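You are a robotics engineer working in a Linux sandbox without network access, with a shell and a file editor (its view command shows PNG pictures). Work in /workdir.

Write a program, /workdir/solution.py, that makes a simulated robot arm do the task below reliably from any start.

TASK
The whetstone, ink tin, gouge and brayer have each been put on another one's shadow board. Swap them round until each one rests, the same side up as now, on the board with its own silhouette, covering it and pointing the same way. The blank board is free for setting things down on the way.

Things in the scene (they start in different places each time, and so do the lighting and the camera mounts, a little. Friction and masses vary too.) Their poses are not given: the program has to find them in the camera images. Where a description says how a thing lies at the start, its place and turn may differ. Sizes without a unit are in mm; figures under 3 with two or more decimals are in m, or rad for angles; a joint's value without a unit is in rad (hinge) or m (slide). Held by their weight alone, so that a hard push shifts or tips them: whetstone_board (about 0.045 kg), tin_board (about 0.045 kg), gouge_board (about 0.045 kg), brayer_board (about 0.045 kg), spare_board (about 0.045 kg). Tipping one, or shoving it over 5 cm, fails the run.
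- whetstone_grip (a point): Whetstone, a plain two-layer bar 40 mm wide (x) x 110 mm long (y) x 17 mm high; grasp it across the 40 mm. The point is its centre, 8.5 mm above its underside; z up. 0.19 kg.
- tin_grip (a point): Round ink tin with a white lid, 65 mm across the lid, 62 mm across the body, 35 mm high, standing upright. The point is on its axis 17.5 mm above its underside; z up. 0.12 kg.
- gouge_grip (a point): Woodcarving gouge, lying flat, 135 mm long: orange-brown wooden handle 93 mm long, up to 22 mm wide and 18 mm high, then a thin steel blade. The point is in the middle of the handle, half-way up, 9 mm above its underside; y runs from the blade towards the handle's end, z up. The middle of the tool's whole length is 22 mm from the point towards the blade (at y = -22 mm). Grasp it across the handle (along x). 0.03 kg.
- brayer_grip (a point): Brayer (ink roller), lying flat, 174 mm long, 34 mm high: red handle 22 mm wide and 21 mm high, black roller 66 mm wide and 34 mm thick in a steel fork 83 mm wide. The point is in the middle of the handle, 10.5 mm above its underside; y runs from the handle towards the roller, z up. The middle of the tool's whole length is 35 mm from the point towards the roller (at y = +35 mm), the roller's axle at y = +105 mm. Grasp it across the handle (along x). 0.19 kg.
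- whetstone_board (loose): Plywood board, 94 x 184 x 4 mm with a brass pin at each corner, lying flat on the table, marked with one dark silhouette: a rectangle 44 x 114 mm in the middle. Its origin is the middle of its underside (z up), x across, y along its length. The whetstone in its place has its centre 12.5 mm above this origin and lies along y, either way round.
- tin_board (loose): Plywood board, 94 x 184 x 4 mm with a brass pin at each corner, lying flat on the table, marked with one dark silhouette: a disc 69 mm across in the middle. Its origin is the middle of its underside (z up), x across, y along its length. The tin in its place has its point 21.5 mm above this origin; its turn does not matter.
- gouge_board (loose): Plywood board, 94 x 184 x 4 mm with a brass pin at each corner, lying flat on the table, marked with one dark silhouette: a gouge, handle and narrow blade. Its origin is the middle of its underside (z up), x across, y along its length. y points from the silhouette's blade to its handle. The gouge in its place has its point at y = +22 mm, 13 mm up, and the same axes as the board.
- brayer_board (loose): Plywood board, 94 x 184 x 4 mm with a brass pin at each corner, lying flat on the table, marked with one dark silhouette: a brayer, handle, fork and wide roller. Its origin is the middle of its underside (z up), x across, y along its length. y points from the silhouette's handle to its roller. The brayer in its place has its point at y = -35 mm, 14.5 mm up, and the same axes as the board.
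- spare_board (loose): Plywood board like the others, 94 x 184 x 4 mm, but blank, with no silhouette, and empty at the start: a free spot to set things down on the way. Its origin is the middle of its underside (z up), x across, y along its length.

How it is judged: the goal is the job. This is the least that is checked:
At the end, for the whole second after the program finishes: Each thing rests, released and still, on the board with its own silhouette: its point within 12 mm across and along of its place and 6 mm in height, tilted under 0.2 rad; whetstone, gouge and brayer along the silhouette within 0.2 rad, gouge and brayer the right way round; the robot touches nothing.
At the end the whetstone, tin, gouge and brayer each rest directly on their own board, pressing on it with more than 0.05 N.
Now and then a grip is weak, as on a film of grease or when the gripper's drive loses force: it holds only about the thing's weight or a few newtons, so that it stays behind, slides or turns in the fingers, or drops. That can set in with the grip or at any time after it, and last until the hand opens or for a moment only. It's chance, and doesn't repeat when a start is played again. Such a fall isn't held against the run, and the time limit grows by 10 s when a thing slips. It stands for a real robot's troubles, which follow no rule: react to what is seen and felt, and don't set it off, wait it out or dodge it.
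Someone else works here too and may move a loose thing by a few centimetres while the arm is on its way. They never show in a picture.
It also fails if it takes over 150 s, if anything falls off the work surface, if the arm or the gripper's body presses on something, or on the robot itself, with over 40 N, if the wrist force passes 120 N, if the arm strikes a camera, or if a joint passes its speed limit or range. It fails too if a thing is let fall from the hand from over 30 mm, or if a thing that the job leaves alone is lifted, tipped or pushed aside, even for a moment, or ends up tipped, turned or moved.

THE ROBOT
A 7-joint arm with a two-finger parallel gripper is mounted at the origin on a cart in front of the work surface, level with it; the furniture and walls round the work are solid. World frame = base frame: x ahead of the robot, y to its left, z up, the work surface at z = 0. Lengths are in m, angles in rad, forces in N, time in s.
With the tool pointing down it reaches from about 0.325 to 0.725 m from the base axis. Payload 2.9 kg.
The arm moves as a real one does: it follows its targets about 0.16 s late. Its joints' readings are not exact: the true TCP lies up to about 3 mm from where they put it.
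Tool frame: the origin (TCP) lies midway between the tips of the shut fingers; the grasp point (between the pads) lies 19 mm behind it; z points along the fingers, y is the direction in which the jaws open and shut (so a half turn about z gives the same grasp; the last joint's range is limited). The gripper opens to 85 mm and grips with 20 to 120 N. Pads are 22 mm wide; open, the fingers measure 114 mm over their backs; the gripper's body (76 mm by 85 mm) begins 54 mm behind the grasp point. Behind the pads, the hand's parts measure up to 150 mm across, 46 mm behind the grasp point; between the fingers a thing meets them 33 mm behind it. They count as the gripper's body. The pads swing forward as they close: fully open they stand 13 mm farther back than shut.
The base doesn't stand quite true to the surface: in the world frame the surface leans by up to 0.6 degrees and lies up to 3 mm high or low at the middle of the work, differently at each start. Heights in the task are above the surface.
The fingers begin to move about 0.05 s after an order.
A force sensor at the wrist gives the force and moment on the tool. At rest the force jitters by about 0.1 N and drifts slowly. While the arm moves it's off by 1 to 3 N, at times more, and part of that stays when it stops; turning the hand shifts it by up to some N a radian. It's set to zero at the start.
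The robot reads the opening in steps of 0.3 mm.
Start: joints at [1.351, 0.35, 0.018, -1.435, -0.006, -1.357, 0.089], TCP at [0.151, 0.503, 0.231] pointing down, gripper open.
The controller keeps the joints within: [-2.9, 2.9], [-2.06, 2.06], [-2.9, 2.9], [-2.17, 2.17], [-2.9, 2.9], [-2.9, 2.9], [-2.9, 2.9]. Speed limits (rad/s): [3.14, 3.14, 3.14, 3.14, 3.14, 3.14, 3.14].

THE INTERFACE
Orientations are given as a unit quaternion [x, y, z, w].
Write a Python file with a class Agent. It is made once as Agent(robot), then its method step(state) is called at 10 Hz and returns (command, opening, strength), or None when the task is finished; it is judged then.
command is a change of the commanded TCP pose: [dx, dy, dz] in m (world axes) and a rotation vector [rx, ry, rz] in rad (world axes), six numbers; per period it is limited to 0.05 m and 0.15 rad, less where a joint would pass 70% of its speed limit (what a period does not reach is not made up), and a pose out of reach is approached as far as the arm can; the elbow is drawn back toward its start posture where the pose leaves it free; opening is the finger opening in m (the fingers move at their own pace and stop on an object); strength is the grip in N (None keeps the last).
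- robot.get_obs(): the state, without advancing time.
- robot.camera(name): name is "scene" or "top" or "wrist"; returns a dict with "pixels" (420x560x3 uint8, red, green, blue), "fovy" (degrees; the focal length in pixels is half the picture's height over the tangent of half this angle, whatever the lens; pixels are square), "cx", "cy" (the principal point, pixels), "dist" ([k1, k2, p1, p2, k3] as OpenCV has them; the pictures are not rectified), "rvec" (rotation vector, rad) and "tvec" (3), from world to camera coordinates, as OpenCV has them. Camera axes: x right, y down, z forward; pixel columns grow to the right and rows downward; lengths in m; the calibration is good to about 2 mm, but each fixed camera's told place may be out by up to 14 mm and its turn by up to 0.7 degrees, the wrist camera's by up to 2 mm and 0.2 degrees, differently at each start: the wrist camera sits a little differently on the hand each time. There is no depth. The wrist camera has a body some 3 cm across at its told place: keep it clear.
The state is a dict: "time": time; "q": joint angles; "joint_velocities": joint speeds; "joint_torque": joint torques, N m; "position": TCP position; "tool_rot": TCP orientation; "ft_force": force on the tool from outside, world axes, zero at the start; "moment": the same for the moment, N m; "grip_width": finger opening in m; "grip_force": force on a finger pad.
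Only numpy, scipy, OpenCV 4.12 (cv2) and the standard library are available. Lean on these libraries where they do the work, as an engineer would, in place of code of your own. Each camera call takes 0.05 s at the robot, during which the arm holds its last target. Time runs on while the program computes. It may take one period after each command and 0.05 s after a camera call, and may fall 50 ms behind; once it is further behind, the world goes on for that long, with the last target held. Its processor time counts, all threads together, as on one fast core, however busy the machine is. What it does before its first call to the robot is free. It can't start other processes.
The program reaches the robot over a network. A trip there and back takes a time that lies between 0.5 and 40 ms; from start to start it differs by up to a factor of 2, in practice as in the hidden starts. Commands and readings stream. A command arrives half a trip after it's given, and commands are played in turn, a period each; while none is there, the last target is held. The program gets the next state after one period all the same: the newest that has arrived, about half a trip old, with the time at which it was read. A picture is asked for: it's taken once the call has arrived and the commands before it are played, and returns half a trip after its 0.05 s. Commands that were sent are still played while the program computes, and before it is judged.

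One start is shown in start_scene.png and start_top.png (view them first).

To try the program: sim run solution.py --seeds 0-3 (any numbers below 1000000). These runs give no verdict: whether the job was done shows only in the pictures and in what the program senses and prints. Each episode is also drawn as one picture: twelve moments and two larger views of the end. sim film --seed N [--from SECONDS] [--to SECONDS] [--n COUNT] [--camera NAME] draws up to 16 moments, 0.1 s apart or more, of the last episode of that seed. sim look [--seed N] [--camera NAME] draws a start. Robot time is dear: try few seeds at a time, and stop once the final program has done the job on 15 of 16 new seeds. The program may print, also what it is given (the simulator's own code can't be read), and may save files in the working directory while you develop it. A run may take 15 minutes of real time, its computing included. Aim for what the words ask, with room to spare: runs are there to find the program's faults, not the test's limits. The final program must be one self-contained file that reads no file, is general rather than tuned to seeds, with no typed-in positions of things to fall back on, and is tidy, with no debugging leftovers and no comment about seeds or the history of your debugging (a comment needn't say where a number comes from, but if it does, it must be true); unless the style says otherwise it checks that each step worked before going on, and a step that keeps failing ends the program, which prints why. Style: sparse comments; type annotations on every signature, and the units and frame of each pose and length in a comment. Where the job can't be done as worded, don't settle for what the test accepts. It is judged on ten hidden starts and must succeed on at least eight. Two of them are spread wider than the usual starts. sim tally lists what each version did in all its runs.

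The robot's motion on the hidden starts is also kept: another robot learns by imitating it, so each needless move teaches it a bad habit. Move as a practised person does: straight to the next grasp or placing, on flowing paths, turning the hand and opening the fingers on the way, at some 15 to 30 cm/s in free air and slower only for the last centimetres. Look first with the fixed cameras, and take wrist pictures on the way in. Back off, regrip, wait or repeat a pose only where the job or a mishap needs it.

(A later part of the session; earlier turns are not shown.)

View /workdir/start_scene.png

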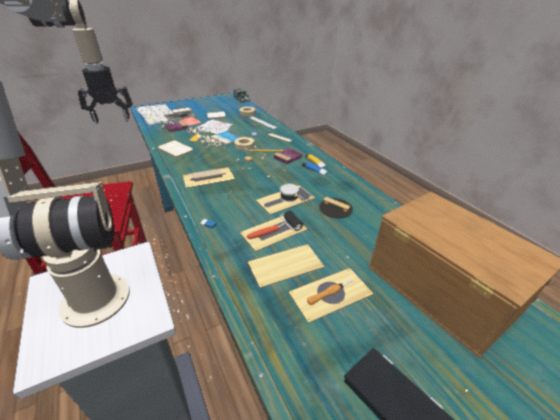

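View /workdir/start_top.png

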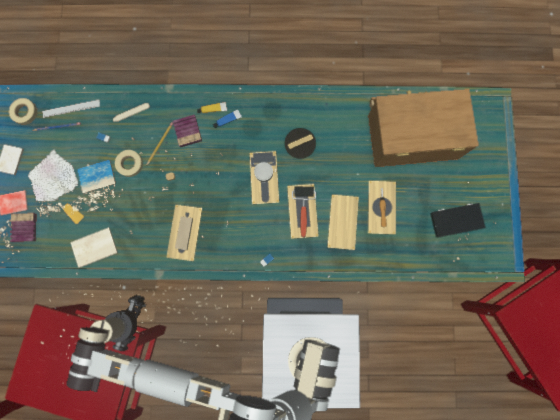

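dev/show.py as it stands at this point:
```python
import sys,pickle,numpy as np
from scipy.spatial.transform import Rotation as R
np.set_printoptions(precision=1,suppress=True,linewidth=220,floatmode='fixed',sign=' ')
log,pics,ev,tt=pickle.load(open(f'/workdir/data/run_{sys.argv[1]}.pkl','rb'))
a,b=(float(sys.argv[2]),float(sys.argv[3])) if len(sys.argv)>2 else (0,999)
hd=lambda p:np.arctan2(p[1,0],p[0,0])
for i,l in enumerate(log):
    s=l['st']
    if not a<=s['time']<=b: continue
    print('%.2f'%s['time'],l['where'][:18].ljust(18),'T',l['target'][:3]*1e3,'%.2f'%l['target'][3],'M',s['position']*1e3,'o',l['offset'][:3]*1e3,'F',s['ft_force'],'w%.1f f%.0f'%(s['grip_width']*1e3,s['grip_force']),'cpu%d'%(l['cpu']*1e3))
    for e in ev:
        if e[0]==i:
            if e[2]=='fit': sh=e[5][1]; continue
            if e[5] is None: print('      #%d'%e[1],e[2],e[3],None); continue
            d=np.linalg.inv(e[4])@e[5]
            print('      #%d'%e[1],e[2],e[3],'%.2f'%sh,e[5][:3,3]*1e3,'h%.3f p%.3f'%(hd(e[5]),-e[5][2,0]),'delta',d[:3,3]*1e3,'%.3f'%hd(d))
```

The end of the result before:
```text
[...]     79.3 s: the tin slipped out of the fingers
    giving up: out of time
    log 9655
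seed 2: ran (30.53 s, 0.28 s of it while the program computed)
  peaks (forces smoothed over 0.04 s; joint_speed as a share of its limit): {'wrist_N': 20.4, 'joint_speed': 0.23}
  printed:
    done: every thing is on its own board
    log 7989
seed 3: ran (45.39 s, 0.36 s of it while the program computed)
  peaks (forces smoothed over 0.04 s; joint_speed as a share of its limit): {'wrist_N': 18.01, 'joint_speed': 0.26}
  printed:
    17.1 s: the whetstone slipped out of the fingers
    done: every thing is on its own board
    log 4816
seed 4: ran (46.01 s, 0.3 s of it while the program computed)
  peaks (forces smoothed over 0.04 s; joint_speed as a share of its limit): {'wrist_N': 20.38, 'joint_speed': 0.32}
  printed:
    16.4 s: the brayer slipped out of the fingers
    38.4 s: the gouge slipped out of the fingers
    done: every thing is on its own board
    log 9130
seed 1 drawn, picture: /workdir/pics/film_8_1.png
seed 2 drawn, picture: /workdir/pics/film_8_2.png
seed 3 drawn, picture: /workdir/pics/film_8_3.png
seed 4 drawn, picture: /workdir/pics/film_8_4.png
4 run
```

```bash
cd /workdir; wc -l solution.py; ls -la data; sim tally; python3 dev/show.py 4816 15.5 24 | cut -c1-170
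```

View /workdir/pics/film_8_1.png

```bash
cd /workdir; python3 dev/show.py 9130 14.5 21 | cut -c1-170;  python3 dev/show.py 9130 36.5 42 | cut -c1-170
```

```text
973 solution.py
total 258900
drwxr-xr-x 2 agent agent     4096 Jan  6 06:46 .
drwxr-xr-x 6 agent agent     4096 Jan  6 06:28 ..
-rw-r--r-- 1 agent agent     7808 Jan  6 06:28 boards.npy
-rw-r--r-- 1 agent agent  2117826 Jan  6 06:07 p0_215676625.pkl
-rw-r--r-- 1 agent agent  2117826 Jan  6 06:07 p0_215676938.pkl
-rw-r--r-- 1 agent agent 26260620 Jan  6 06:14 p1.pkl
-rw-r--r-- 1 agent agent 35740383 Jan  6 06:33 run_3819.pkl
-rw-r--r-- 1 agent agent 51257630 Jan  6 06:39 run_4816.pkl
-rw-r--r-- 1 agent agent 31341034 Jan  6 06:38 run_7989.pkl
-rw-r--r-- 1 agent agent 49134800 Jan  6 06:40 run_9130.pkl
-rw-r--r-- 1 agent agent 67108864 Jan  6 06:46 run_9655.pkl
version 1, dev/probe0.py: 2 runs, on seeds 0-1; peak wrist force 1 N, highest fall 0 mm, largest shift of a thing to be left alone 0 mm
version 2, dev/probe1.py: 1 runs, on seeds 0; peak wrist force 2 N, highest fall 0 mm, largest shift of a thing to be left alone 0 mm
version 3, dev/logged.py: 1 runs, on seeds 0; peak wrist force 16 N, highest fall 25 mm, largest shift of a thing to be left alone 0 mm
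version 4, dev/logged.py: 4 runs, on seeds 1-4; peak wrist force 20 N, highest fall 1 mm, largest shift of a thing to be left alone 2 mm
The program as it stands hasn't run.
15.59 pick/travel        T [ 563.1 -123.1   42.9] 0.18 M [552.7 -86.9  80.3] o [ 1.3  0.6  4.4] F [-0.1 -0.0 -0.3] w68.0 f0 cpu68
      #22 locate board 0.89 [ 562.1 -125.9   -1.1] h0.179 p-0.000 delta [ 0.9  0.2  0.5] 0.003
      #22 locate whetstone 0.87 [ 564.2 -124.4   -1.1] h0.170 p-0.000 delta [ 1.0  0.5  0.0] -0.011
15.74 pick/travel        T [ 563.9 -124.6   27.9] 0.17 M [ 558.1 -113.3   65.1] o [ 1.3  0.6  4.4] F [ 1.0 -0.3  0.1] w68.0 f0 cpu0
15.84 pick/travel        T [ 564.1 -124.5   16.1] 0.17 M [ 560.7 -122.0   51.2] o [ 1.2  0.6  4.4] F [-0.4 -2.0 -0.5] w68.0 f0 cpu0
15.94 pick/travel        T [ 564.2 -124.4    7.7] 0.17 M [ 565.1 -120.7   36.5] o [ 1.3  0.7  4.4] F [ 0.4 -0.3 -0.7] w68.0 f0 cpu0
16.04 pick/travel        T [ 564.2 -124.4    3.1] 0.17 M [ 568.0 -120.6   24.3] o [ 1.8  1.2  4.4] F [-0.4 -0.7 -0.8] w68.0 f0 cpu2
16.14 pick/travel        T [ 564.2 -124.3    0.9] 0.17 M [ 567.3 -120.2   13.5] o [ 2.1  1.7  4.4] F [-0.5 -0.3 -0.7] w68.0 f0 cpu0
16.24 pick               T [ 564.2 -124.4    0.9] 0.17 M [ 566.3 -120.8    6.3] o [ 2.3  2.1  4.4] F [ 0.2 -0.2 -0.1] w68.0 f0 cpu1
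16.34 pick               T [ 564.2 -124.4    0.9] 0.17 M [ 565.3 -122.7    2.3] o [ 2.4  2.2  4.4] F [ 0.1 -0.5 -0.8] w62.1 f0 cpu0
16.44 pick               T [ 564.2 -124.4    0.9] 0.17 M [ 564.7 -123.9    0.7] o [ 2.5  2.2  4.4] F [-0.1 -0.2 -0.4] w47.5 f0 cpu0
16.54 put                T [ 564.2 -124.4    4.1] 0.17 M [ 564.9 -124.6    0.7] o [ 2.6  2.2  4.4] F [ 0.1  0.4  6.4] w38.3 f67 cpu27
16.69 put                T [ 564.2 -124.4   13.5] 0.17 M [ 564.9 -124.6    0.5] o [ 2.7  2.1  4.3] F [ 0.1  0.7  7.4] w38.3 f67 cpu0
16.79 put                T [ 563.9 -123.0   29.0] 0.17 M [ 564.8 -124.6    0.1] o [ 2.8  2.1  4.0] F [ 1.3  0.2  1.3] w39.2 f39 cpu0
16.89 put                T [ 561.9 -114.5   43.4] 0.16 M [ 560.8 -124.3    3.9] o [ 2.2  2.1  3.8] F [-0.7  0.4 -4.2] w39.2 f31 cpu0
16.99 put                T [557.8 -97.5  57.6] 0.15 M [ 558.7 -124.3   15.9] o [ 1.6  2.1  3.8] F [-0.1 -0.5 -2.6] w39.2 f25 cpu81
      #24 held34 whetstone 0.38 [ 558.6 -125.2    9.1] h0.177 p0.012 delta [ 0.0 -0.0 -5.0] -0.000
17.14 recover/rise/brake T [556.0 -89.9  64.1] 0.15 M [ 559.0 -122.4   37.1] o [ 1.4  2.0  3.8] F [ 0.2 -1.5 -1.5] w22.3 f0 cpu0
17.24 recover/rise/brake T [555.1 -86.5  66.9] 0.14 M [ 560.0 -108.1   50.1] o [ 1.5  1.9  3.8] F [-0.1 -2.0 -1.1] w19.9 f0 cpu0
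17.34 recover/rise/move  T [555.1 -86.5  70.2] 0.14 M [562.1 -91.2  60.0] o [ 1.9  1.9  3.7] F [ 0.3  4.1 -0.2] w34.7 f0 cpu2
17.44 recover/rise/move  T [555.1 -86.5  78.9] 0.14 M [559.2 -87.4  64.7] o [ 2.4  2.0  3.7] F [-0.3 -0.6 -0.5] w49.9 f0 cpu0
17.54 recover/rise/move  T [555.1 -86.5  86.7] 0.14 M [557.2 -84.9  68.4] o [ 2.6  2.1  3.8] F [-0.1  0.6 -1.0] w64.4 f0 cpu0
17.64 recover/rise/move  T [555.1 -86.5  91.2] 0.14 M [554.4 -85.5  73.7] o [ 2.4  2.3  3.8] F [ 0.3 -0.6 -0.3] w68.0 f0 cpu0
17.74 recover/rise/move  T [555.1 -86.5  93.0] 0.14 M [551.8 -85.7  79.7] o [ 1.9  2.4  3.8] F [-0.1 -0.3 -0.3] w68.0 f0 cpu0
17.84 recover/hold       T [555.1 -86.5  93.0] 0.14 M [552.8 -86.3  86.0] o [ 1.6  2.3  3.7] F [-0.3  0.3 -0.2] w68.0 f0 cpu0
17.94 recover/hold       T [555.1 -86.5  93.0] 0.14 M [553.8 -86.9  89.8] o [ 1.5  2.3  3.6] F [ 0.0 -0.0 -0.1] w68.0 f0 cpu0
18.04 pick/travel        T [555.5 -90.0  92.4] 0.15 M [554.5 -87.2  91.2] o [ 1.4  2.1  3.4] F [-0.1 -0.5 -0.3] w68.0 f0 cpu133
      #25 locate whetstone 0.87 [ 558.3 -125.2    0.0] h0.162 p-0.012 delta [-0.8 -1.7  1.1] -0.002
      #26 locate board 0.89 [ 562.0 -125.9   -1.0] h0.179 p-0.000 delta [-0.0  0.0  0.1] 0.000
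      #26 locate whetstone 0.87 [ 558.4 -125.2    0.1] h0.163 p-0.016 delta [ 0.1  0.0  1.1] 0.001
18.25 pick/travel        T [ 556.3 -100.1   90.4] 0.15 M [555.3 -87.5  92.1] o [ 1.4  2.2  3.3] F [ 0.3 -0.2 -0.4] w68.0 f0 cpu2
18.35 pick/travel        T [ 557.4 -112.9   81.9] 0.16 M [556.1 -89.8  92.7] o [ 1.5  2.3  3.4] F [ 0.3  0.6 -0.3] w68.0 f0 cpu2
18.45 pick/travel        T [ 558.0 -121.5   63.6] 0.16 M [557.2 -97.2  93.7] o [ 1.7  2.3  3.7] F [ 0.2  0.5  0.9] w68.0 f0 cpu91
      #27 locate board 0.88 [ 562.2 -125.9   -1.0] h0.179 p-0.000 delta [ 0.2 -0.0 -0.0] 0.001
      #27 locate whetstone 0.91 [ 558.2 -125.7   -0.9] h0.169 p-0.008 delta [-0.3 -0.4  0.1] 0.007
18.60 pick/travel        T [ 558.2 -124.9   44.7] 0.17 M [ 557.6 -112.6   84.8] o [ 1.7  2.3  3.7] F [ 0.2  0.2  0.4] w68.0 f0 cpu87
      #28 locate board 0.89 [ 562.4 -125.9   -1.0] h0.180 p-0.000 delta [ 0.1 -0.1  0.0] 0.001
      #28 locate whetstone 1.00 [ 558.1 -126.1   -1.5] h0.169 p0.004 delta [-0.1 -0.4 -0.5] -0.001
18.75 pick/travel        T [ 558.2 -125.8   29.0] 0.17 M [ 560.8 -125.6   69.3] o [ 1.9  2.2  3.8] F [-0.3 -1.4  0.1] w68.0 f0 cpu2
18.85 pick/travel        T [ 558.2 -126.0   16.8] 0.17 M [ 560.7 -126.5   53.8] o [ 2.2  2.1  3.9] F [-0.6 -0.3 -0.3] w68.0 f0 cpu1
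18.95 pick/travel        T [ 558.1 -126.1    8.1] 0.17 M [ 560.3 -126.8   38.1] o [ 2.4  2.0  3.9] F [ 0.5  0.2 -0.2] w68.0 f0 cpu3
19.05 pick/travel        T [ 558.1 -126.1    3.2] 0.17 M [ 559.5 -127.3   24.3] o [ 2.5  1.8  3.9] F [ 0.0  0.0 -0.5] w68.0 f0 cpu1
19.15 pick/travel        T [ 558.1 -126.1    1.0] 0.17 M [ 558.7 -126.9   13.7] o [ 2.5  1.7  3.9] F [ 0.2 -0.1 -1.0] w68.0 f0 cpu0
19.25 pick               T [ 558.1 -126.1    1.0] 0.17 M [ 558.3 -126.6    6.7] o [ 2.5  1.7  3.9] F [-0.1 -0.5 -0.1] w68.0 f0 cpu0
19.35 pick               T [ 558.1 -126.1    1.0] 0.17 M [ 558.0 -126.4    2.8] o [ 2.5  1.6  3.9] F [-0.2 -0.4 -0.4] w62.1 f0 cpu0
19.45 pick               T [ 558.1 -126.1    1.0] 0.17 M [ 558.0 -126.2    1.3] o [ 2.5  1.6  3.9] F [-0.1 -0.3 -0.3] w47.5 f0 cpu0
19.55 put                T [ 558.1 -126.1    4.2] 0.17 M [ 558.3 -126.0    1.3] o [ 2.5  1.7  3.9] F [ 0.4 -1.0  5.0] w38.3 f67 cpu40
19.71 put                T [ 558.1 -126.1   13.7] 0.17 M [ 558.3 -125.9    1.3] o [ 2.5  1.7  4.0] F [ 0.0 -0.6  7.6] w38.3 f67 cpu0
19.81 put                T [ 557.9 -124.8   29.2] 0.17 M [ 558.3 -126.0    1.3] o [ 2.6  1.7  3.7] F [ 0.7 -1.0  7.0] w38.3 f67 cpu0
19.91 put                T [ 556.1 -116.4   43.8] 0.16 M [ 553.8 -124.9    3.6] o [ 1.8  1.9  3.5] F [-0.8  0.1 -3.9] w38.3 f66 cpu0
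20.01 put                T [552.4 -99.4  54.2] 0.15 M [ 552.1 -124.5   15.8] o [ 1.2  2.0  3.5] F [-0.7  0.1 -3.2] w38.3 f66 cpu10
      #30 held34 whetstone 0.97 [ 552.1 -125.4   13.1] h0.165 p0.018 delta [-0.0 -0.0  0.0] -0.000
20.16 put                T [547.1 -74.5  59.7] 0.14 M [ 555.4 -118.8   36.8] o [ 1.1  2.0  3.5] F [ 0.6 -1.1 -3.0] w38.3 f66 cpu0
20.26 put                T [541.4 -47.9  60.8] 0.12 M [ 555.9 -106.3   48.6] o [ 1.3  2.0  3.4] F [ 0.3 -1.5 -2.2] w38.3 f66 cpu0
20.36 put                T [535.7 -21.2  60.8] 0.10 M [554.6 -86.2  56.7] o [ 1.5  2.0  3.4] F [-0.2 -0.2 -2.2] w38.3 f66 cpu0
20.46 put                T [ 530.0    5.5   60.8] 0.09 M [548.7 -61.5  60.3] o [ 1.6  2.0  3.4] F [ 0.3 -1.2 -2.4] w38.3 f66 cpu10
      #31 held34 whetstone 1.00 [548.7 -62.3  57.6] h0.130 p0.000 delta [ 0.0  0.0 -0.0] 0.000
20.61 put                T [ 524.2   32.2   60.8] 0.07 M [540.8 -22.0  61.9] o [ 1.7  2.0  3.5] F [ 0.4  3.5 -2.0] w38.3 f66 cpu0
20.71 put                T [ 518.7   58.1   60.5] 0.05 M [536.3  -3.1  62.1] o [ 1.8  2.0  3.5] F [-0.8 -1.5 -3.0] w38.3 f66 cpu0
20.81 put                T [ 514.0   80.9   58.1] 0.04 M [ 530.8   17.3   62.3] o [ 1.9  2.0  3.6] F [-0.1 -2.4 -2.6] w38.3 f66 cpu35
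      #32 held34 whetstone 1.00 [ 530.8   16.4   59.5] h0.076 p0.002 delta [ 0.0 -0.0  0.0] -0.000
      #32 locate board 0.66 [ 506.2  118.5    1.1] h0.015 p-0.000 delta [ 0.7 -0.1  1.1] 0.002
20.96 put                T [ 510.2   99.7   52.1] 0.03 M [ 523.3   57.1   61.8] o [ 2.0  2.0  3.7] F [ 0.7  3.6 -2.6] w38.3 f66 cpu0
21.06 put                T [ 507.3  112.8   41.5] 0.02 M [ 519.5   71.7   60.0] o [ 2.1  2.0  3.7] F [-0.4  0.2 -3.3] w38.3 f66 cpu32
      #33 held34 whetstone 0.97 [ 519.4   70.9   57.3] h0.046 p0.000 delta [ 0.0  0.0 -0.0] 0.000
      #33 locate board 0.48 [ 505.5  118.5    0.5] h0.014 p-0.000 delta [-0.7 -0.0 -0.7] -0.001
21.21 put                T [ 505.9  118.5   28.6] 0.01 M [ 514.9   96.4   56.9] o [ 2.3  2.0  3.9] F [ 0.6 -0.4 -2.4] w38.3 f66 cpu0
21.31 put                T [ 505.7  119.3   17.5] 0.01 M [ 512.6  110.8   50.9] o [ 2.7  2.0  4.0] F [ 0.0  1.7 -2.3] w38.3 f66 cpu0
21.41 put                T [ 505.6  119.3    9.6] 0.01 M [ 509.5  116.9   38.5] o [ 2.9  2.0  4.1] F [-0.3  0.8 -2.1] w38.3 f66 cpu0
21.51 put                T [ 505.5  119.3    5.4] 0.01 M [ 507.1  119.3   25.6] o [ 3.0  2.0  4.1] F [ 0.0  0.3 -2.4] w38.3 f66 cpu1
21.61 put                T [ 505.5  119.3    3.2] 0.01 M [ 505.7  119.9   15.3] o [ 3.0  2.1  4.1] F [-0.4 -0.1 -2.9] w38.3 f66 cpu0
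21.71 put                T [ 505.5  119.3    1.2] 0.01 M [ 505.1  119.7    8.5] o [ 3.0  2.1  4.1] F [ 0.3 -0.0 -2.5] w38.3 f66 cpu0
21.81 put                T [ 505.5  119.3    1.2] 0.01 M [ 505.0  119.2    4.5] o [ 3.0  2.1  4.1] F [ 0.3 -0.3 -2.4] w38.3 f66 cpu0
21.91 put/release        T [ 505.5  119.3    1.2] 0.01 M [ 504.9  118.8    2.0] o [ 3.0  2.1  4.1] F [ 0.1  0.0 -2.9] w38.3 f66 cpu0
22.01 put/release        T [ 505.5  119.3    1.2] 0.01 M [ 505.0  118.7    1.2] o [ 3.0  2.1  4.1] F [ 0.2  0.1 -0.6] w44.3 f0 cpu0
22.11 pick/travel        T [ 505.5  119.3    4.8] 0.01 M [ 505.2  118.6    0.9] o [ 2.9  2.0  4.0] F [ 0.2 -0.3 -0.4] w59.1 f0 cpu16
22.21 pick/travel        T [ 505.5  119.3   15.1] 0.01 M [ 505.2  118.8    0.8] o [ 2.8  1.9  3.9] F [ 0.2 -0.3 -0.3] w68.0 f0 cpu0
22.31 pick/travel        T [ 505.5  119.4   32.4] 0.01 M [ 504.4  118.7    0.9] o [ 2.6  1.8  3.8] F [ 0.5  0.2 -0.3] w68.0 f0 cpu1
22.41 pick/travel        T [ 504.7  123.2   55.7] 0.01 M [ 500.7  117.5    6.1] o [ 1.9  1.5  3.8] F [-0.8 -0.0 -1.1] w68.0 f0 cpu3
22.51 pick/travel        T [ 502.5  133.9   74.6] 0.00 M [ 500.9  117.0   20.8] o [ 1.5  1.3  3.8] F [-0.5  0.1 -0.2] w68.0 f0 cpu1
22.61 pick/travel        T [ 498.7  151.5   86.6] -0.01 M [ 502.6  117.1   40.1] o [ 1.4  1.1  3.8] F [ 0.9 -1.4  0.2] w68.0 f0 cpu66
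      #34 locate board 0.77 [505.0 118.2  -0.4] h0.013 p-0.000 delta [-0.5 -0.3 -0.9] -0.001
      #34 locate whetstone 1.00 [505.1 118.6  -0.4] h0.013 p-0.000 delta [-0.4  0.2  0.0] -0.001
22.77 pick/travel        T [ 493.3  177.1   91.8] -0.04 M [ 501.8  129.1   64.9] o [ 1.3  1.1  3.7] F [ 0.1  0.7 -0.9] w73.7 f0 cpu0
22.87 pick/travel        T [ 487.6  204.4   90.4] -0.06 M [ 500.3  139.6   76.3] o [ 1.4  1.0  3.7] F [ 0.1 -1.5 -0.3] w84.6 f0 cpu0
22.97 pick/travel        T [ 482.9  226.6   82.3] -0.08 M [ 496.4  161.0   83.6] o [ 1.4  1.0  3.5] F [ 0.4 -0.4  0.7] w84.9 f0 cpu0
23.07 pick/travel        T [ 479.4  241.3   66.5] -0.09 M [ 491.7  186.5   87.2] o [ 1.4  1.0  3.3] F [-0.2  0.7 -0.4] w84.9 f0 cpu65
      #35 locate board 0.80 [ 455.9  246.8    0.1] h0.120 p-0.000 delta [ 0.7  1.4 -3.9] -0.010
      #35 locate tin 0.84 [ 476.8  250.3    0.1] h0.000 p-0.000 delta [-1.6  0.5  0.0] 0.000
23.22 pick/travel        T [ 477.5  248.0   47.6] -0.10 M [ 482.7  220.6   83.7] o [ 1.4  1.0  3.3] F [-0.3  1.4  1.0] w84.9 f0 cpu50
      #36 locate board 0.94 [455.5 246.7  -0.2] h0.118 p-0.000 delta [-0.5 -0.1 -0.3] -0.002
      #36 locate tin 1.00 [476.3 249.6  -0.2] h0.000 p-0.000 delta [-0.4 -0.7  0.0] 0.000
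23.37 pick/travel        T [ 476.7  249.6   31.2] -0.10 M [ 480.2  237.1   71.0] o [ 1.4  1.0  3.4] F [ 0.4 -0.2  0.7] w84.9 f0 cpu0
23.47 pick/travel        T [ 476.5  249.6   18.6] -0.10 M [ 481.3  245.5   58.2] o [ 1.7  0.9  3.4] F [ 0.3  0.7 -0.3] w84.9 f0 cpu0
23.57 pick/travel        T [ 476.4  249.6    9.8] -0.10 M [ 479.9  249.3   42.5] o [ 2.0  1.0  3.5] F [ 0.5  0.3 -0.9] w84.9 f0 cpu0
23.67 pick/travel        T [ 476.3  249.6    5.0] -0.10 M [ 478.9  250.7   28.6] o [ 2.2  1.1  3.5] F [ 0.3 -0.2 -0.5] w84.9 f0 cpu0
23.77 pick/travel        T [ 476.3  249.6    2.7] -0.10 M [ 477.9  250.3   17.2] o [ 2.3  1.1  3.5] F [ 0.2 -0.2 -0.7] w84.9 f0 cpu0
23.87 pick               T [ 476.3  249.6    2.8] -0.10 M [ 477.2  249.9    9.6] o [ 2.4  1.2  3.5] F [ 0.2  0.3 -0.4] w84.9 f0 cpu0
23.97 pick               T [ 476.3  249.6    2.8] -0.10 M [ 476.9  249.5    5.4] o [ 2.5  1.1  3.6] F [ 0.1 -0.1 -0.4] w79.3 f0 cpu0
```

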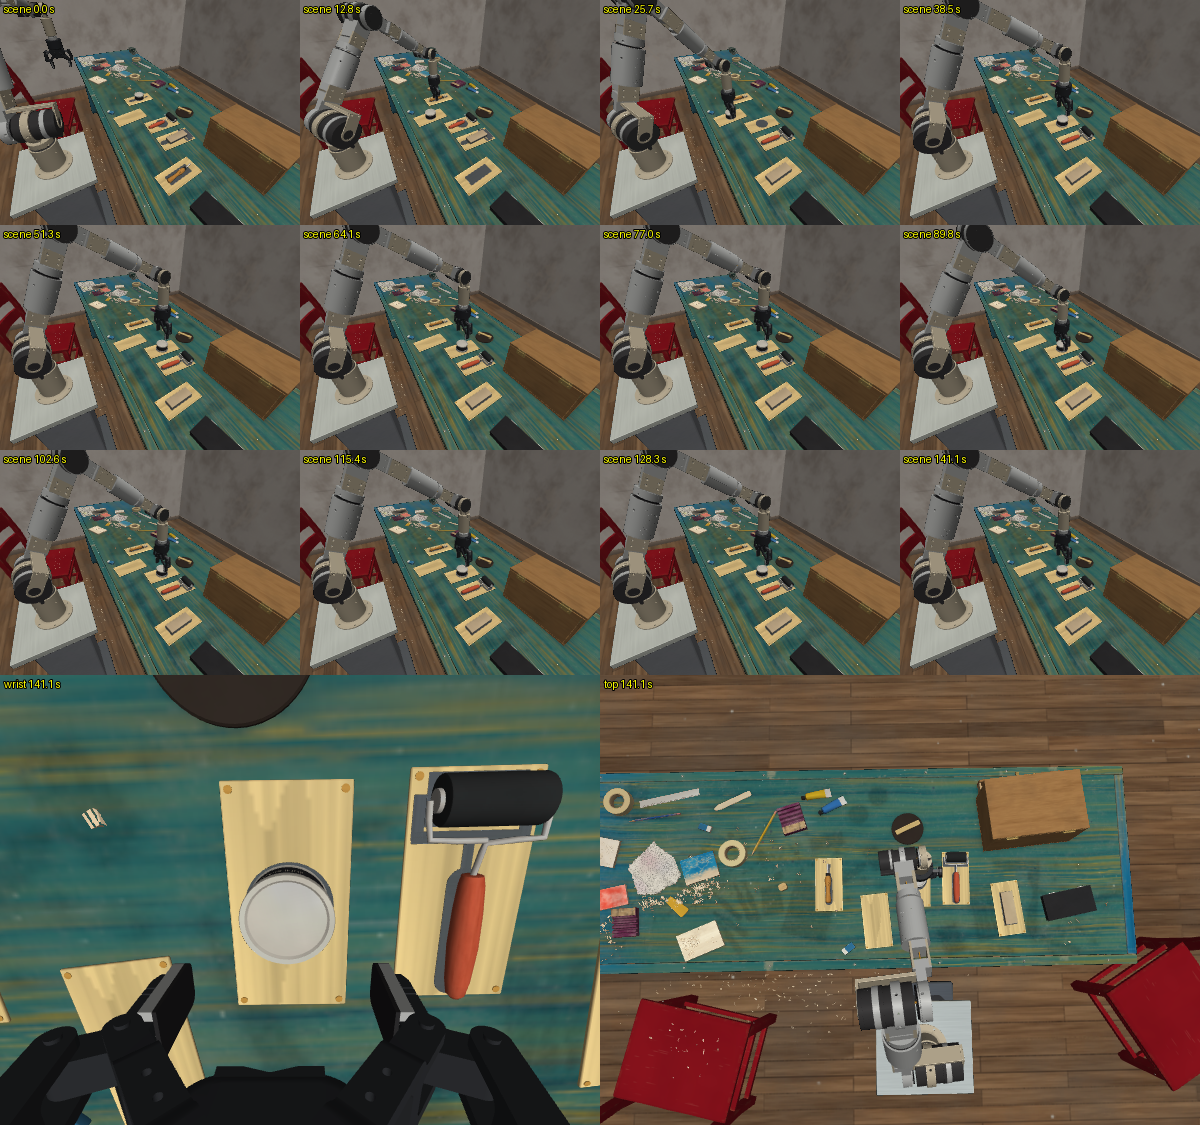

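```text
14.58 pick/travel        T [ 505.1  474.4   88.1] -0.04 M [ 544.9  420.8   85.7] o [ 5.1 -2.9  1.8] F [ 0.1  0.0  1.3] w48.1 f0 cpu81
      #19 locate board 0.58 [ 486.0  512.1    2.8] h-0.011 p-0.000 delta [ 1.2  0.5  0.6] -0.003
      #19 locate brayer 0.44 [ 486.9  513.9    2.8] h-0.022 p-0.000 delta [ 0.3  0.6  0.0] -0.008
14.73 pick/travel        T [ 491.4  493.6   80.0] -0.03 M [ 519.9  454.4   88.3] o [ 5.1 -2.8  1.8] F [-0.9  1.7 -0.7] w48.1 f0 cpu1
14.83 pick/travel        T [ 482.3  506.5   65.7] -0.03 M [ 512.0  467.9   91.4] o [ 5.1 -2.8  1.9] F [ 0.5 -0.1  1.2] w48.1 f0 cpu1
14.93 pick/travel        T [ 477.9  512.4   48.6] -0.02 M [ 501.5  482.4   87.1] o [ 5.1 -2.9  2.0] F [ 0.1 -0.8  0.6] w48.1 f0 cpu68
      #20 locate board 0.78 [ 485.0  511.9    3.1] h-0.011 p-0.000 delta [-1.0 -0.2  0.3] 0.001
      #20 locate brayer 0.88 [ 486.5  513.4    3.1] h-0.020 p-0.000 delta [-0.4 -0.6  0.0] 0.002
15.09 pick/travel        T [ 476.7  513.7   33.5] -0.02 M [ 480.4  509.2   69.9] o [ 5.1 -2.8  2.0] F [-2.9  2.2 -0.4] w48.1 f0 cpu0
15.19 pick/travel        T [ 476.6  513.7   21.5] -0.02 M [ 480.1  515.0   58.1] o [ 5.1 -2.7  2.1] F [ 0.8  0.5  0.1] w48.1 f0 cpu0
15.29 pick/travel        T [ 476.6  513.6   13.0] -0.02 M [ 478.4  517.2   42.5] o [ 5.2 -2.5  2.1] F [ 0.2  0.4  0.4] w48.1 f0 cpu0
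15.39 pick/travel        T [ 476.5  513.6    8.3] -0.02 M [ 476.8  517.1   28.4] o [ 5.2 -2.1  2.1] F [ 0.5  0.1 -0.1] w48.1 f0 cpu0
15.49 pick/travel        T [ 476.5  513.6    6.1] -0.02 M [ 477.3  515.3   17.8] o [ 5.3 -2.0  2.0] F [ 0.3  0.5 -0.4] w48.1 f0 cpu0
15.59 pick               T [ 476.5  513.6    6.1] -0.02 M [ 477.5  514.3   11.0] o [ 5.4 -1.9  2.0] F [ 0.3  0.3 -0.1] w48.1 f0 cpu0
15.69 pick               T [ 476.5  513.6    6.1] -0.02 M [ 477.5  513.8    7.2] o [ 5.6 -1.9  2.0] F [-0.2  0.2  0.1] w42.2 f0 cpu0
15.79 pick               T [ 476.5  513.6    6.1] -0.02 M [ 477.6  513.5    5.8] o [ 5.7 -1.9  2.0] F [ 0.0  0.3  0.2] w27.3 f0 cpu0
15.89 put                T [ 476.5  513.6    9.7] -0.02 M [ 477.5  513.5    5.8] o [ 5.9 -2.0  1.9] F [-0.0  0.4  7.5] w16.9 f89 cpu32
16.04 put                T [ 476.5  513.6   20.0] -0.02 M [ 477.8  513.5    5.9] o [ 6.1 -2.0  1.9] F [ 1.6 -0.4  4.0] w16.9 f87 cpu0
16.14 put                T [ 476.7  511.2   36.6] -0.02 M [ 478.7  512.5    5.6] o [ 6.5 -2.2  1.6] F [ 0.9  1.4  0.9] w19.3 f15 cpu0
16.24 put                T [ 477.6  500.3   50.6] -0.02 M [ 476.5  508.3    7.5] o [ 6.4 -3.0  1.4] F [-0.2  0.5 -1.6] w19.9 f5 cpu1
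16.34 put                T [ 479.3  479.0   60.1] -0.02 M [ 475.8  506.2   20.8] o [ 6.3 -3.5  1.4] F [ 0.4  0.0 -1.1] w15.7 f0 cpu0
16.44 recover/rise/brake T [ 480.1  469.4   64.4] -0.02 M [ 476.1  505.5   39.9] o [ 6.2 -3.6  1.4] F [ 1.0  1.2  0.9] w0.6 f0 cpu0
16.54 recover/rise/brake T [ 480.5  465.1   66.3] -0.02 M [ 474.1  497.1   53.5] o [ 5.9 -3.5  1.4] F [-0.5  0.2  0.7] w5.9 f0 cpu0
16.64 recover/rise/move  T [ 480.5  465.1   69.6] -0.02 M [ 476.9  481.6   60.6] o [ 5.7 -3.5  1.4] F [ 1.1 -1.0  0.2] w20.8 f0 cpu1
16.74 recover/rise/move  T [ 480.5  465.1   78.6] -0.02 M [ 480.5  469.7   64.1] o [ 5.8 -3.5  1.3] F [ 0.3 -0.1 -0.2] w35.6 f0 cpu0
16.84 recover/rise/move  T [ 480.5  465.1   86.6] -0.02 M [ 484.6  463.6   67.8] o [ 6.5 -3.6  1.4] F [ 0.0 -0.4 -0.1] w47.8 f0 cpu0
16.94 recover/rise/move  T [ 480.5  465.1   91.1] -0.02 M [ 481.2  465.7   72.9] o [ 6.5 -3.5  1.4] F [ 0.9  0.5  0.1] w48.1 f0 cpu0
17.04 recover/rise/move  T [ 480.5  465.1   93.0] -0.02 M [ 476.3  466.8   79.0] o [ 5.8 -3.2  1.3] F [ 0.4  0.4  0.3] w48.1 f0 cpu0
17.14 recover/hold       T [ 480.5  465.1   93.0] -0.02 M [ 477.0  467.3   85.6] o [ 5.3 -2.9  1.3] F [ 0.1  0.2  0.3] w48.1 f0 cpu0
17.24 recover/hold       T [ 480.5  465.1   93.0] -0.02 M [ 479.4  466.0   89.5] o [ 5.3 -2.9  1.1] F [ 0.7  0.0  0.3] w48.1 f0 cpu0
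17.34 pick/travel        T [ 479.8  468.0   92.8] -0.02 M [ 480.7  465.1   91.0] o [ 5.4 -2.9  0.9] F [ 0.3  0.5  0.2] w48.1 f0 cpu218
      #22 locate brayer 0.85 [ 481.3  506.5    1.6] h0.034 p0.029 delta [-4.2  1.9 -1.5] 0.029
      #23 locate board 0.82 [ 485.0  511.8    2.7] h-0.013 p-0.000 delta [ 0.0 -0.1 -0.4] -0.002
      #23 locate brayer 0.85 [ 481.3  506.4    1.7] h0.033 p0.030 delta [ 0.0 -0.0 -1.1] -0.000
17.55 pick/travel        T [ 478.0  476.3   92.2] -0.01 M [ 481.3  465.5   92.2] o [ 5.6 -3.1  0.8] F [ 0.4  0.4 -0.1] w48.1 f0 cpu0
17.65 pick/travel        T [ 475.2  488.7   88.6] 0.01 M [ 481.6  467.4   94.1] o [ 6.0 -3.2  1.1] F [ 0.5 -0.2 -0.2] w48.1 f0 cpu1
17.75 pick/travel        T [ 473.0  498.5   77.1] 0.02 M [ 482.5  472.6   97.1] o [ 6.5 -3.3  1.8] F [ 1.5 -0.7  1.2] w48.1 f0 cpu79
      #24 locate board 0.83 [ 485.0  511.8    2.8] h-0.011 p-0.000 delta [-0.1  0.0  0.1] 0.001
      #24 locate brayer 0.94 [ 481.1  506.6    1.1] h0.035 p0.032 delta [-0.1  0.2 -1.7] 0.002
17.90 pick/travel        T [ 471.7  504.1   59.1] 0.03 M [ 475.5  488.4   91.1] o [ 6.4 -3.2  1.8] F [ 0.1  1.3 -0.0] w48.1 f0 cpu0
18.00 pick/travel        T [ 471.3  505.9   42.8] 0.03 M [ 469.4  498.4   81.3] o [ 6.1 -3.2  1.9] F [ 0.7  0.5  0.2] w48.1 f0 cpu79
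      #25 locate board 0.71 [ 484.7  511.6    2.4] h-0.013 p-0.000 delta [-0.3 -0.2 -0.4] -0.002
      #25 locate brayer 1.00 [ 481.0  506.4    0.3] h0.036 p0.040 delta [ 0.0 -0.2 -2.1] 0.001
18.15 pick/travel        T [ 471.2  506.1   29.3] 0.04 M [ 469.0  506.0   62.0] o [ 5.9 -3.1  1.9] F [ 0.5  0.1  0.7] w48.1 f0 cpu0
18.25 pick/travel        T [ 471.2  506.1   18.8] 0.04 M [ 470.9  509.6   50.6] o [ 5.9 -2.8  1.9] F [ 0.3  0.2 -0.3] w48.1 f0 cpu0
18.35 pick/travel        T [ 471.2  506.1   11.4] 0.04 M [ 470.9  510.6   37.2] o [ 5.9 -2.3  1.9] F [ 0.1 -0.3 -0.8] w48.1 f0 cpu0
18.45 pick/travel        T [ 471.2  506.1    7.4] 0.04 M [ 470.6  509.5   24.8] o [ 5.8 -2.0  1.9] F [-0.4  0.4  0.2] w48.1 f0 cpu0
18.55 pick/travel        T [ 471.2  506.0    5.4] 0.04 M [ 470.9  508.0   15.6] o [ 5.8 -1.8  1.9] F [-0.2 -0.1 -0.2] w48.1 f0 cpu0
18.65 pick               T [ 471.2  506.0    5.4] 0.04 M [ 471.2  507.0    9.7] o [ 5.8 -1.7  1.9] F [-0.1  0.3 -0.1] w48.1 f0 cpu0
18.75 pick               T [ 471.2  506.0    5.4] 0.04 M [ 471.4  506.3    6.4] o [ 5.8 -1.7  1.8] F [ 0.1  0.3 -0.0] w42.2 f0 cpu0
18.85 pick               T [ 471.2  506.0    5.4] 0.04 M [ 471.3  506.2    5.0] o [ 5.8 -1.7  1.8] F [ 0.1  0.4 -0.1] w27.3 f0 cpu0
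18.95 put                T [ 471.2  506.0    8.9] 0.04 M [ 471.4  506.1    5.2] o [ 5.9 -1.7  1.8] F [-0.3  0.8  8.0] w16.9 f89 cpu46
19.10 put                T [ 471.2  506.0   19.2] 0.04 M [ 471.4  506.0    5.2] o [ 5.9 -1.7  1.7] F [-0.2  1.0  4.7] w16.9 f88 cpu0
19.20 put                T [ 471.3  504.1   35.9] 0.04 M [ 471.4  506.0    5.2] o [ 5.9 -1.7  1.5] F [-0.2  1.0  4.4] w16.9 f88 cpu0
19.30 put                T [ 472.2  494.0   50.8] 0.03 M [ 468.7  502.3    6.8] o [ 5.5 -2.3  1.3] F [ 0.8 -0.2 -3.4] w16.9 f88 cpu0
19.40 put                T [ 474.0  474.2   60.9] 0.03 M [ 467.1  500.4   19.7] o [ 5.1 -2.8  1.2] F [-0.1  0.5 -2.2] w16.9 f88 cpu0
19.50 put                T [ 476.4  446.6   65.5] 0.03 M [ 469.8  498.7   38.9] o [ 5.0 -2.8  1.2] F [-0.7  0.9 -1.2] w16.9 f88 cpu17
      #27 held60 brayer 1.00 [ 480.1  498.4   34.0] h0.050 p0.044 delta [ 0.0 -0.0  0.0] 0.000
19.66 put                T [ 478.9  417.9   66.0] 0.03 M [ 475.7  478.5   57.7] o [ 5.1 -2.8  1.2] F [ 0.5  0.9 -0.8] w16.9 f88 cpu0
19.76 put                T [ 481.4  389.2   66.0] 0.02 M [ 475.5  459.0   62.2] o [ 5.0 -2.8  1.1] F [-0.8  1.5 -2.4] w16.9 f88 cpu0
19.86 put                T [ 483.9  360.5   66.0] 0.02 M [ 478.9  433.3   65.1] o [ 5.1 -2.8  1.1] F [ 0.2  0.2 -1.6] w16.9 f88 cpu0
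19.96 put                T [ 486.4  331.9   66.0] 0.02 M [ 481.8  405.4   66.3] o [ 5.2 -2.8  1.1] F [ 0.4 -0.1 -1.7] w16.9 f88 cpu11
      #28 held60 brayer 1.00 [ 492.1  404.9   61.4] h0.033 p0.041 delta [ 0.0  0.0  0.0] -0.000
20.11 put                T [ 488.9  303.2   66.0] 0.01 M [ 487.0  365.4   66.9] o [ 5.3 -2.8  1.2] F [ 1.0  1.0 -1.8] w16.9 f88 cpu0
20.21 put                T [ 491.4  274.5   66.0] 0.01 M [ 489.4  340.5   66.8] o [ 5.4 -2.8  1.2] F [ 0.7  0.8 -1.1] w16.9 f88 cpu0
20.31 put                T [ 493.9  245.8   66.0] 0.01 M [ 490.2  315.7   66.9] o [ 5.5 -2.8  1.2] F [ 0.4  0.1 -1.3] w16.9 f88 cpu0
20.41 put                T [ 496.4  217.2   66.0] 0.00 M [ 490.9  290.5   67.0] o [ 5.6 -2.8  1.3] F [ 0.6  0.6 -1.3] w16.9 f88 cpu1
20.51 put                T [ 498.9  188.5   66.0] -0.00 M [ 493.5  261.9   67.1] o [ 5.6 -2.8  1.3] F [ 0.2  0.0 -1.2] w16.9 f88 cpu16
      #29 held60 brayer 1.00 [ 503.8  261.3   62.2] h0.017 p0.043 delta [ 0.0  0.0  0.0] -0.000
20.66 put                T [ 501.4  159.8   66.0] -0.00 M [ 498.9  220.1   67.1] o [ 5.7 -2.8  1.3] F [ 0.9 -0.6 -1.1] w16.9 f88 cpu0
20.76 put                T [ 503.9  131.1   66.0] -0.01 M [ 499.7  198.5   67.0] o [ 5.7 -2.8  1.4] F [ 0.2 -0.2 -2.2] w16.9 f88 cpu0
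20.86 put                T [ 506.4  102.4   66.0] -0.01 M [ 500.3  176.4   67.0] o [ 5.7 -2.8  1.4] F [-0.5  2.2 -2.2] w16.9 f88 cpu0
20.96 put                T [ 508.9   73.8   66.0] -0.01 M [ 503.3  147.0   67.1] o [ 5.8 -2.8  1.5] F [ 0.1  0.5 -1.8] w16.9 f88 cpu17
      #30 held60 brayer 1.00 [ 513.6  146.2   62.2] h0.003 p0.043 delta [-0.0  0.0  0.0] -0.000
36.51 pick/travel        T [ 462.4  469.2   87.2] -0.03 M [ 462.8  395.6   90.9] o [ 5.0 -1.7  1.3] F [ 0.0  0.0 -0.5] w46.0 f0 cpu114
      #52 locate board 0.91 [ 486.2  513.8    3.0] h-0.034 p-0.000 delta [ 1.2  0.2  1.3] -0.007
      #52 locate gouge 0.84 [ 486.6  514.6    3.0] h-0.016 p-0.000 delta [ 1.0  0.5  0.0] 0.001
36.66 pick/travel        T [ 463.0  491.9   78.6] -0.02 M [ 460.7  434.6   90.5] o [ 5.0 -1.7  1.3] F [-0.4  0.1  0.7] w46.0 f0 cpu0
36.76 pick/travel        T [ 463.3  506.6   64.2] -0.02 M [ 459.6  458.5   88.6] o [ 4.8 -1.7  1.3] F [ 0.8  0.3  0.4] w46.0 f0 cpu1
36.86 pick/travel        T [ 463.2  513.2   47.1] -0.02 M [ 460.6  480.3   82.5] o [ 4.7 -1.7  1.3] F [ 0.3  0.1  0.5] w46.0 f0 cpu100
      #53 locate board 0.90 [ 485.1  513.9    2.0] h-0.029 p-0.000 delta [-1.1  0.0 -1.1] 0.005
      #53 locate gouge 0.93 [ 485.7  514.3    2.0] h-0.015 p-0.000 delta [-0.9 -0.3  0.0] 0.002
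37.02 pick/travel        T [ 463.0  514.7   32.0] -0.02 M [ 460.6  503.6   67.4] o [ 4.5 -1.7  1.4] F [ 0.4  1.1  0.4] w46.0 f0 cpu0
37.12 pick/travel        T [ 462.8  514.7   20.2] -0.01 M [ 461.5  509.3   54.6] o [ 4.4 -1.8  1.4] F [ 0.3 -0.2 -0.6] w46.0 f0 cpu0
37.22 pick/travel        T [ 462.7  514.7   11.8] -0.01 M [ 461.9  513.2   39.7] o [ 4.3 -1.8  1.4] F [-0.5  0.6 -1.1] w46.0 f0 cpu0
37.32 pick/travel        T [ 462.7  514.7    7.2] -0.01 M [ 462.8  516.5   27.9] o [ 4.3 -1.6  1.4] F [-0.6  0.2 -0.5] w46.0 f0 cpu1
37.42 pick/travel        T [ 462.7  514.6    5.0] -0.01 M [ 464.7  517.1   18.9] o [ 4.6 -1.3  1.4] F [ 0.4  0.8  0.1] w46.0 f0 cpu0
37.52 pick               T [ 462.7  514.6    5.0] -0.01 M [ 464.8  515.8   11.5] o [ 4.9 -1.2  1.4] F [ 0.2 -0.2 -0.0] w46.0 f0 cpu0
37.62 pick               T [ 462.7  514.6    5.0] -0.01 M [ 464.9  514.8    7.4] o [ 5.2 -1.2  1.5] F [ 0.4  0.3 -0.4] w40.1 f0 cpu0
37.72 pick               T [ 462.7  514.6    5.0] -0.01 M [ 464.9  514.1    5.7] o [ 5.5 -1.4  1.6] F [ 0.4  0.4 -0.3] w25.2 f0 cpu1
37.82 put                T [ 462.7  514.6    8.2] -0.01 M [ 464.7  514.0    5.4] o [ 5.8 -1.5  1.6] F [ 0.7  0.2  0.0] w13.4 f39 cpu44
37.97 put                T [ 462.7  514.6   17.8] -0.01 M [ 464.5  514.1    5.2] o [ 6.1 -1.6  1.7] F [ 0.9  0.1  2.7] w13.4 f39 cpu0
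38.07 put                T [ 463.0  513.1   33.5] -0.01 M [ 464.0  513.5    4.8] o [ 6.3 -1.8  1.4] F [ 0.7  0.2 -0.2] w14.8 f7 cpu0
38.17 put                T [ 464.7  504.1   47.9] -0.01 M [ 461.2  510.4    6.4] o [ 6.0 -2.4  1.2] F [-0.2  0.1 -1.6] w15.4 f1 cpu0
38.27 put                T [ 468.1  486.4   65.0] -0.01 M [ 459.9  509.3   18.5] o [ 5.6 -2.9  1.1] F [ 0.2  0.6 -0.4] w12.5 f0 cpu156
      #55 held50 gouge 0.24 [ 481.7  508.1    6.9] h-0.015 p-0.088 delta [ 0.8 -0.0 -7.8] 0.000
38.42 recover/rise/brake T [ 469.6  478.4   72.7] -0.01 M [ 460.3  508.6   41.9] o [ 5.4 -2.8  1.1] F [-0.4  1.4 -1.0] w0.0 f0 cpu0
38.52 recover/rise/brake T [ 470.3  474.8   76.2] -0.01 M [ 466.0  498.3   57.6] o [ 5.3 -2.7  1.1] F [-0.6  0.9  1.1] w5.9 f0 cpu0
38.62 recover/rise/move  T [ 470.3  474.8   79.4] -0.01 M [ 470.7  485.7   67.9] o [ 5.5 -2.7  1.1] F [-0.2 -0.5  0.3] w20.8 f0 cpu1
38.72 recover/rise/move  T [ 470.3  474.8   86.7] -0.01 M [ 474.9  474.6   73.5] o [ 6.1 -2.8  1.0] F [ 0.2 -0.1 -0.1] w35.6 f0 cpu0
38.82 recover/rise/move  T [ 470.3  474.8   91.3] -0.01 M [ 476.1  470.3   77.8] o [ 7.0 -3.2  1.1] F [ 0.1 -0.4 -0.7] w46.0 f0 cpu0
38.92 recover/rise/move  T [ 470.3  474.8   93.0] -0.01 M [ 470.8  474.0   81.8] o [ 6.9 -3.3  1.1] F [ 1.0 -0.9 -0.2] w46.0 f0 cpu0
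39.02 recover/hold       T [ 470.3  474.8   93.0] -0.01 M [ 465.5  476.5   85.5] o [ 6.0 -2.9  1.0] F [-0.1  0.4  0.1] w46.0 f0 cpu1
39.12 recover/hold       T [ 470.3  474.8   93.0] -0.01 M [ 466.0  476.5   88.9] o [ 5.4 -2.6  0.8] F [ 0.3  0.5  0.3] w46.0 f0 cpu0
39.22 pick/travel        T [ 469.1  478.0   92.8] -0.01 M [ 468.3  475.8   90.8] o [ 5.2 -2.5  0.5] F [ 0.1  0.3  0.2] w46.0 f0 cpu336
      #56 locate gouge 0.90 [ 480.5  509.0    4.0] h0.002 p-0.008 delta [-1.8  1.4  2.0] 0.012
      #57 locate board 0.89 [ 485.2  514.1    2.2] h-0.029 p-0.000 delta [ 0.1  0.2  0.2] 0.000
      #57 locate gouge 0.90 [ 480.7  509.0    4.3] h0.001 p-0.010 delta [ 0.2 -0.0  2.1] -0.000
39.48 pick/travel        T [ 465.7  487.5   91.8] -0.01 M [ 470.0  476.0   92.8] o [ 5.3 -2.8  0.5] F [ 0.0  0.2 -0.5] w46.0 f0 cpu1
39.58 pick/travel        T [ 461.5  498.5   84.2] -0.00 M [ 470.9  477.5   94.9] o [ 5.8 -3.1  1.0] F [ 0.7 -0.1 -0.9] w46.0 f0 cpu1
39.67 pick/travel        T [ 458.8  505.8   66.7] -0.00 M [ 471.8  481.8   96.7] o [ 6.4 -3.2  1.6] F [ 1.3 -0.6  1.3] w46.0 f0 cpu122
      #58 locate board 0.88 [ 485.2  514.1    2.3] h-0.029 p-0.000 delta [-0.1  0.0  0.1] -0.000
      #58 locate gouge 0.99 [ 480.6  509.2    4.4] h0.001 p-0.003 delta [-0.1  0.1  2.1] -0.001
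39.83 pick/travel        T [ 457.6  508.5   48.0] 0.00 M [ 462.4  496.3   86.8] o [ 6.4 -3.2  1.6] F [-0.4  0.6  0.7] w46.0 f0 cpu118
      #59 locate board 0.88 [ 485.0  514.0    2.0] h-0.029 p-0.000 delta [-0.1 -0.1 -0.3] 0.000
      #59 locate gouge 0.98 [ 479.9  509.3    2.6] h0.002 p0.017 delta [-0.6  0.2  0.6] 0.001
39.98 pick/travel        T [ 457.2  509.2   32.6] 0.00 M [ 454.4  509.5   70.0] o [ 6.1 -3.1  1.7] F [-0.8  1.4  0.7] w46.0 f0 cpu2
40.08 pick/travel        T [ 457.1  509.2   20.5] 0.00 M [ 457.3  512.7   57.4] o [ 6.1 -2.8  1.7] F [-0.1  1.1  0.7] w46.0 f0 cpu0
40.17 pick/travel        T [ 457.0  509.3   12.0] 0.00 M [ 456.8  513.4   41.3] o [ 6.0 -2.4  1.7] F [-0.1  0.4 -0.8] w46.0 f0 cpu1
40.27 pick/travel        T [ 457.0  509.3    7.2] 0.00 M [ 455.9  512.8   27.3] o [ 5.9 -2.0  1.7] F [ 0.2 -0.1 -0.0] w46.0 f0 cpu1
40.38 pick/travel        T [ 457.0  509.3    5.0] 0.00 M [ 456.2  511.5   16.9] o [ 5.8 -1.8  1.7] F [ 0.4  0.4 -0.1] w46.0 f0 cpu3
40.48 pick               T [ 457.0  509.3    5.0] 0.00 M [ 456.6  510.4   10.2] o [ 5.7 -1.7  1.7] F [ 0.0 -0.0 -0.0] w46.0 f0 cpu2
40.58 pick               T [ 457.0  509.3    5.0] 0.00 M [ 456.9  509.8    6.4] o [ 5.7 -1.7  1.7] F [ 0.4  0.0 -0.2] w40.1 f0 cpu0
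40.67 pick               T [ 457.0  509.3    5.0] 0.00 M [ 457.4  509.3    5.0] o [ 5.8 -1.7  1.7] F [ 0.5  0.3 -0.0] w25.2 f0 cpu0
40.77 put                T [ 457.0  509.3    8.6] 0.00 M [ 457.7  509.3    4.9] o [ 6.0 -1.7  1.7] F [ 0.4  0.3  0.5] w13.7 f39 cpu44
40.93 put                T [ 457.0  509.3   18.9] 0.00 M [ 457.6  509.2    4.9] o [ 6.1 -1.7  1.6] F [ 0.5  0.6  2.0] w13.7 f40 cpu0
41.03 put                T [ 457.4  507.0   35.2] 0.00 M [ 457.4  508.9    4.9] o [ 6.1 -1.8  1.4] F [ 0.8  1.3  1.4] w13.7 f39 cpu0
41.13 put                T [ 459.7  496.3   49.2] 0.00 M [ 454.2  505.4    6.8] o [ 5.6 -2.4  1.2] F [-0.2  0.5 -2.2] w13.7 f39 cpu0
41.23 put                T [ 464.0  475.5   58.7] 0.00 M [ 453.3  504.4   20.2] o [ 5.2 -2.8  1.1] F [ 0.3  0.2 -0.7] w13.7 f39 cpu19
      #61 held50 gouge 0.98 [ 476.0  503.6   17.6] h0.003 p0.027 delta [-0.0 -0.0  0.0] 0.000
41.38 put                T [ 469.7  447.9   62.6] -0.00 M [ 458.9  499.9   43.5] o [ 5.3 -2.7  1.1] F [ 1.3  2.2 -0.6] w13.7 f39 cpu0
41.48 put                T [ 475.5  419.7   62.9] -0.00 M [ 462.7  485.8   53.9] o [ 5.2 -2.7  1.1] F [ 0.5  1.0  0.0] w13.7 f39 cpu0
41.58 put                T [ 481.4  391.5   62.9] -0.00 M [ 468.1  462.2   59.9] o [ 5.3 -2.7  1.1] F [-0.2  1.0 -0.1] w13.7 f39 cpu0
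41.68 put                T [ 487.2  363.2   62.9] -0.00 M [ 474.4  435.8   62.8] o [ 5.4 -2.7  1.1] F [-0.6  1.2  0.0] w13.7 f39 cpu20
      #62 held50 gouge 1.00 [ 497.1  434.9   60.5] h-0.001 p0.018 delta [ 0.0  0.0  0.0] 0.000
41.83 put                T [ 493.1  335.0   62.9] -0.00 M [ 483.9  396.4   64.1] o [ 5.4 -2.7  1.1] F [ 0.3  1.3 -0.4] w13.7 f39 cpu0
41.93 put                T [ 498.9  306.8   62.9] -0.01 M [ 489.2  372.0   64.2] o [ 5.5 -2.7  1.2] F [-0.1  0.1  0.0] w13.7 f39 cpu1
```

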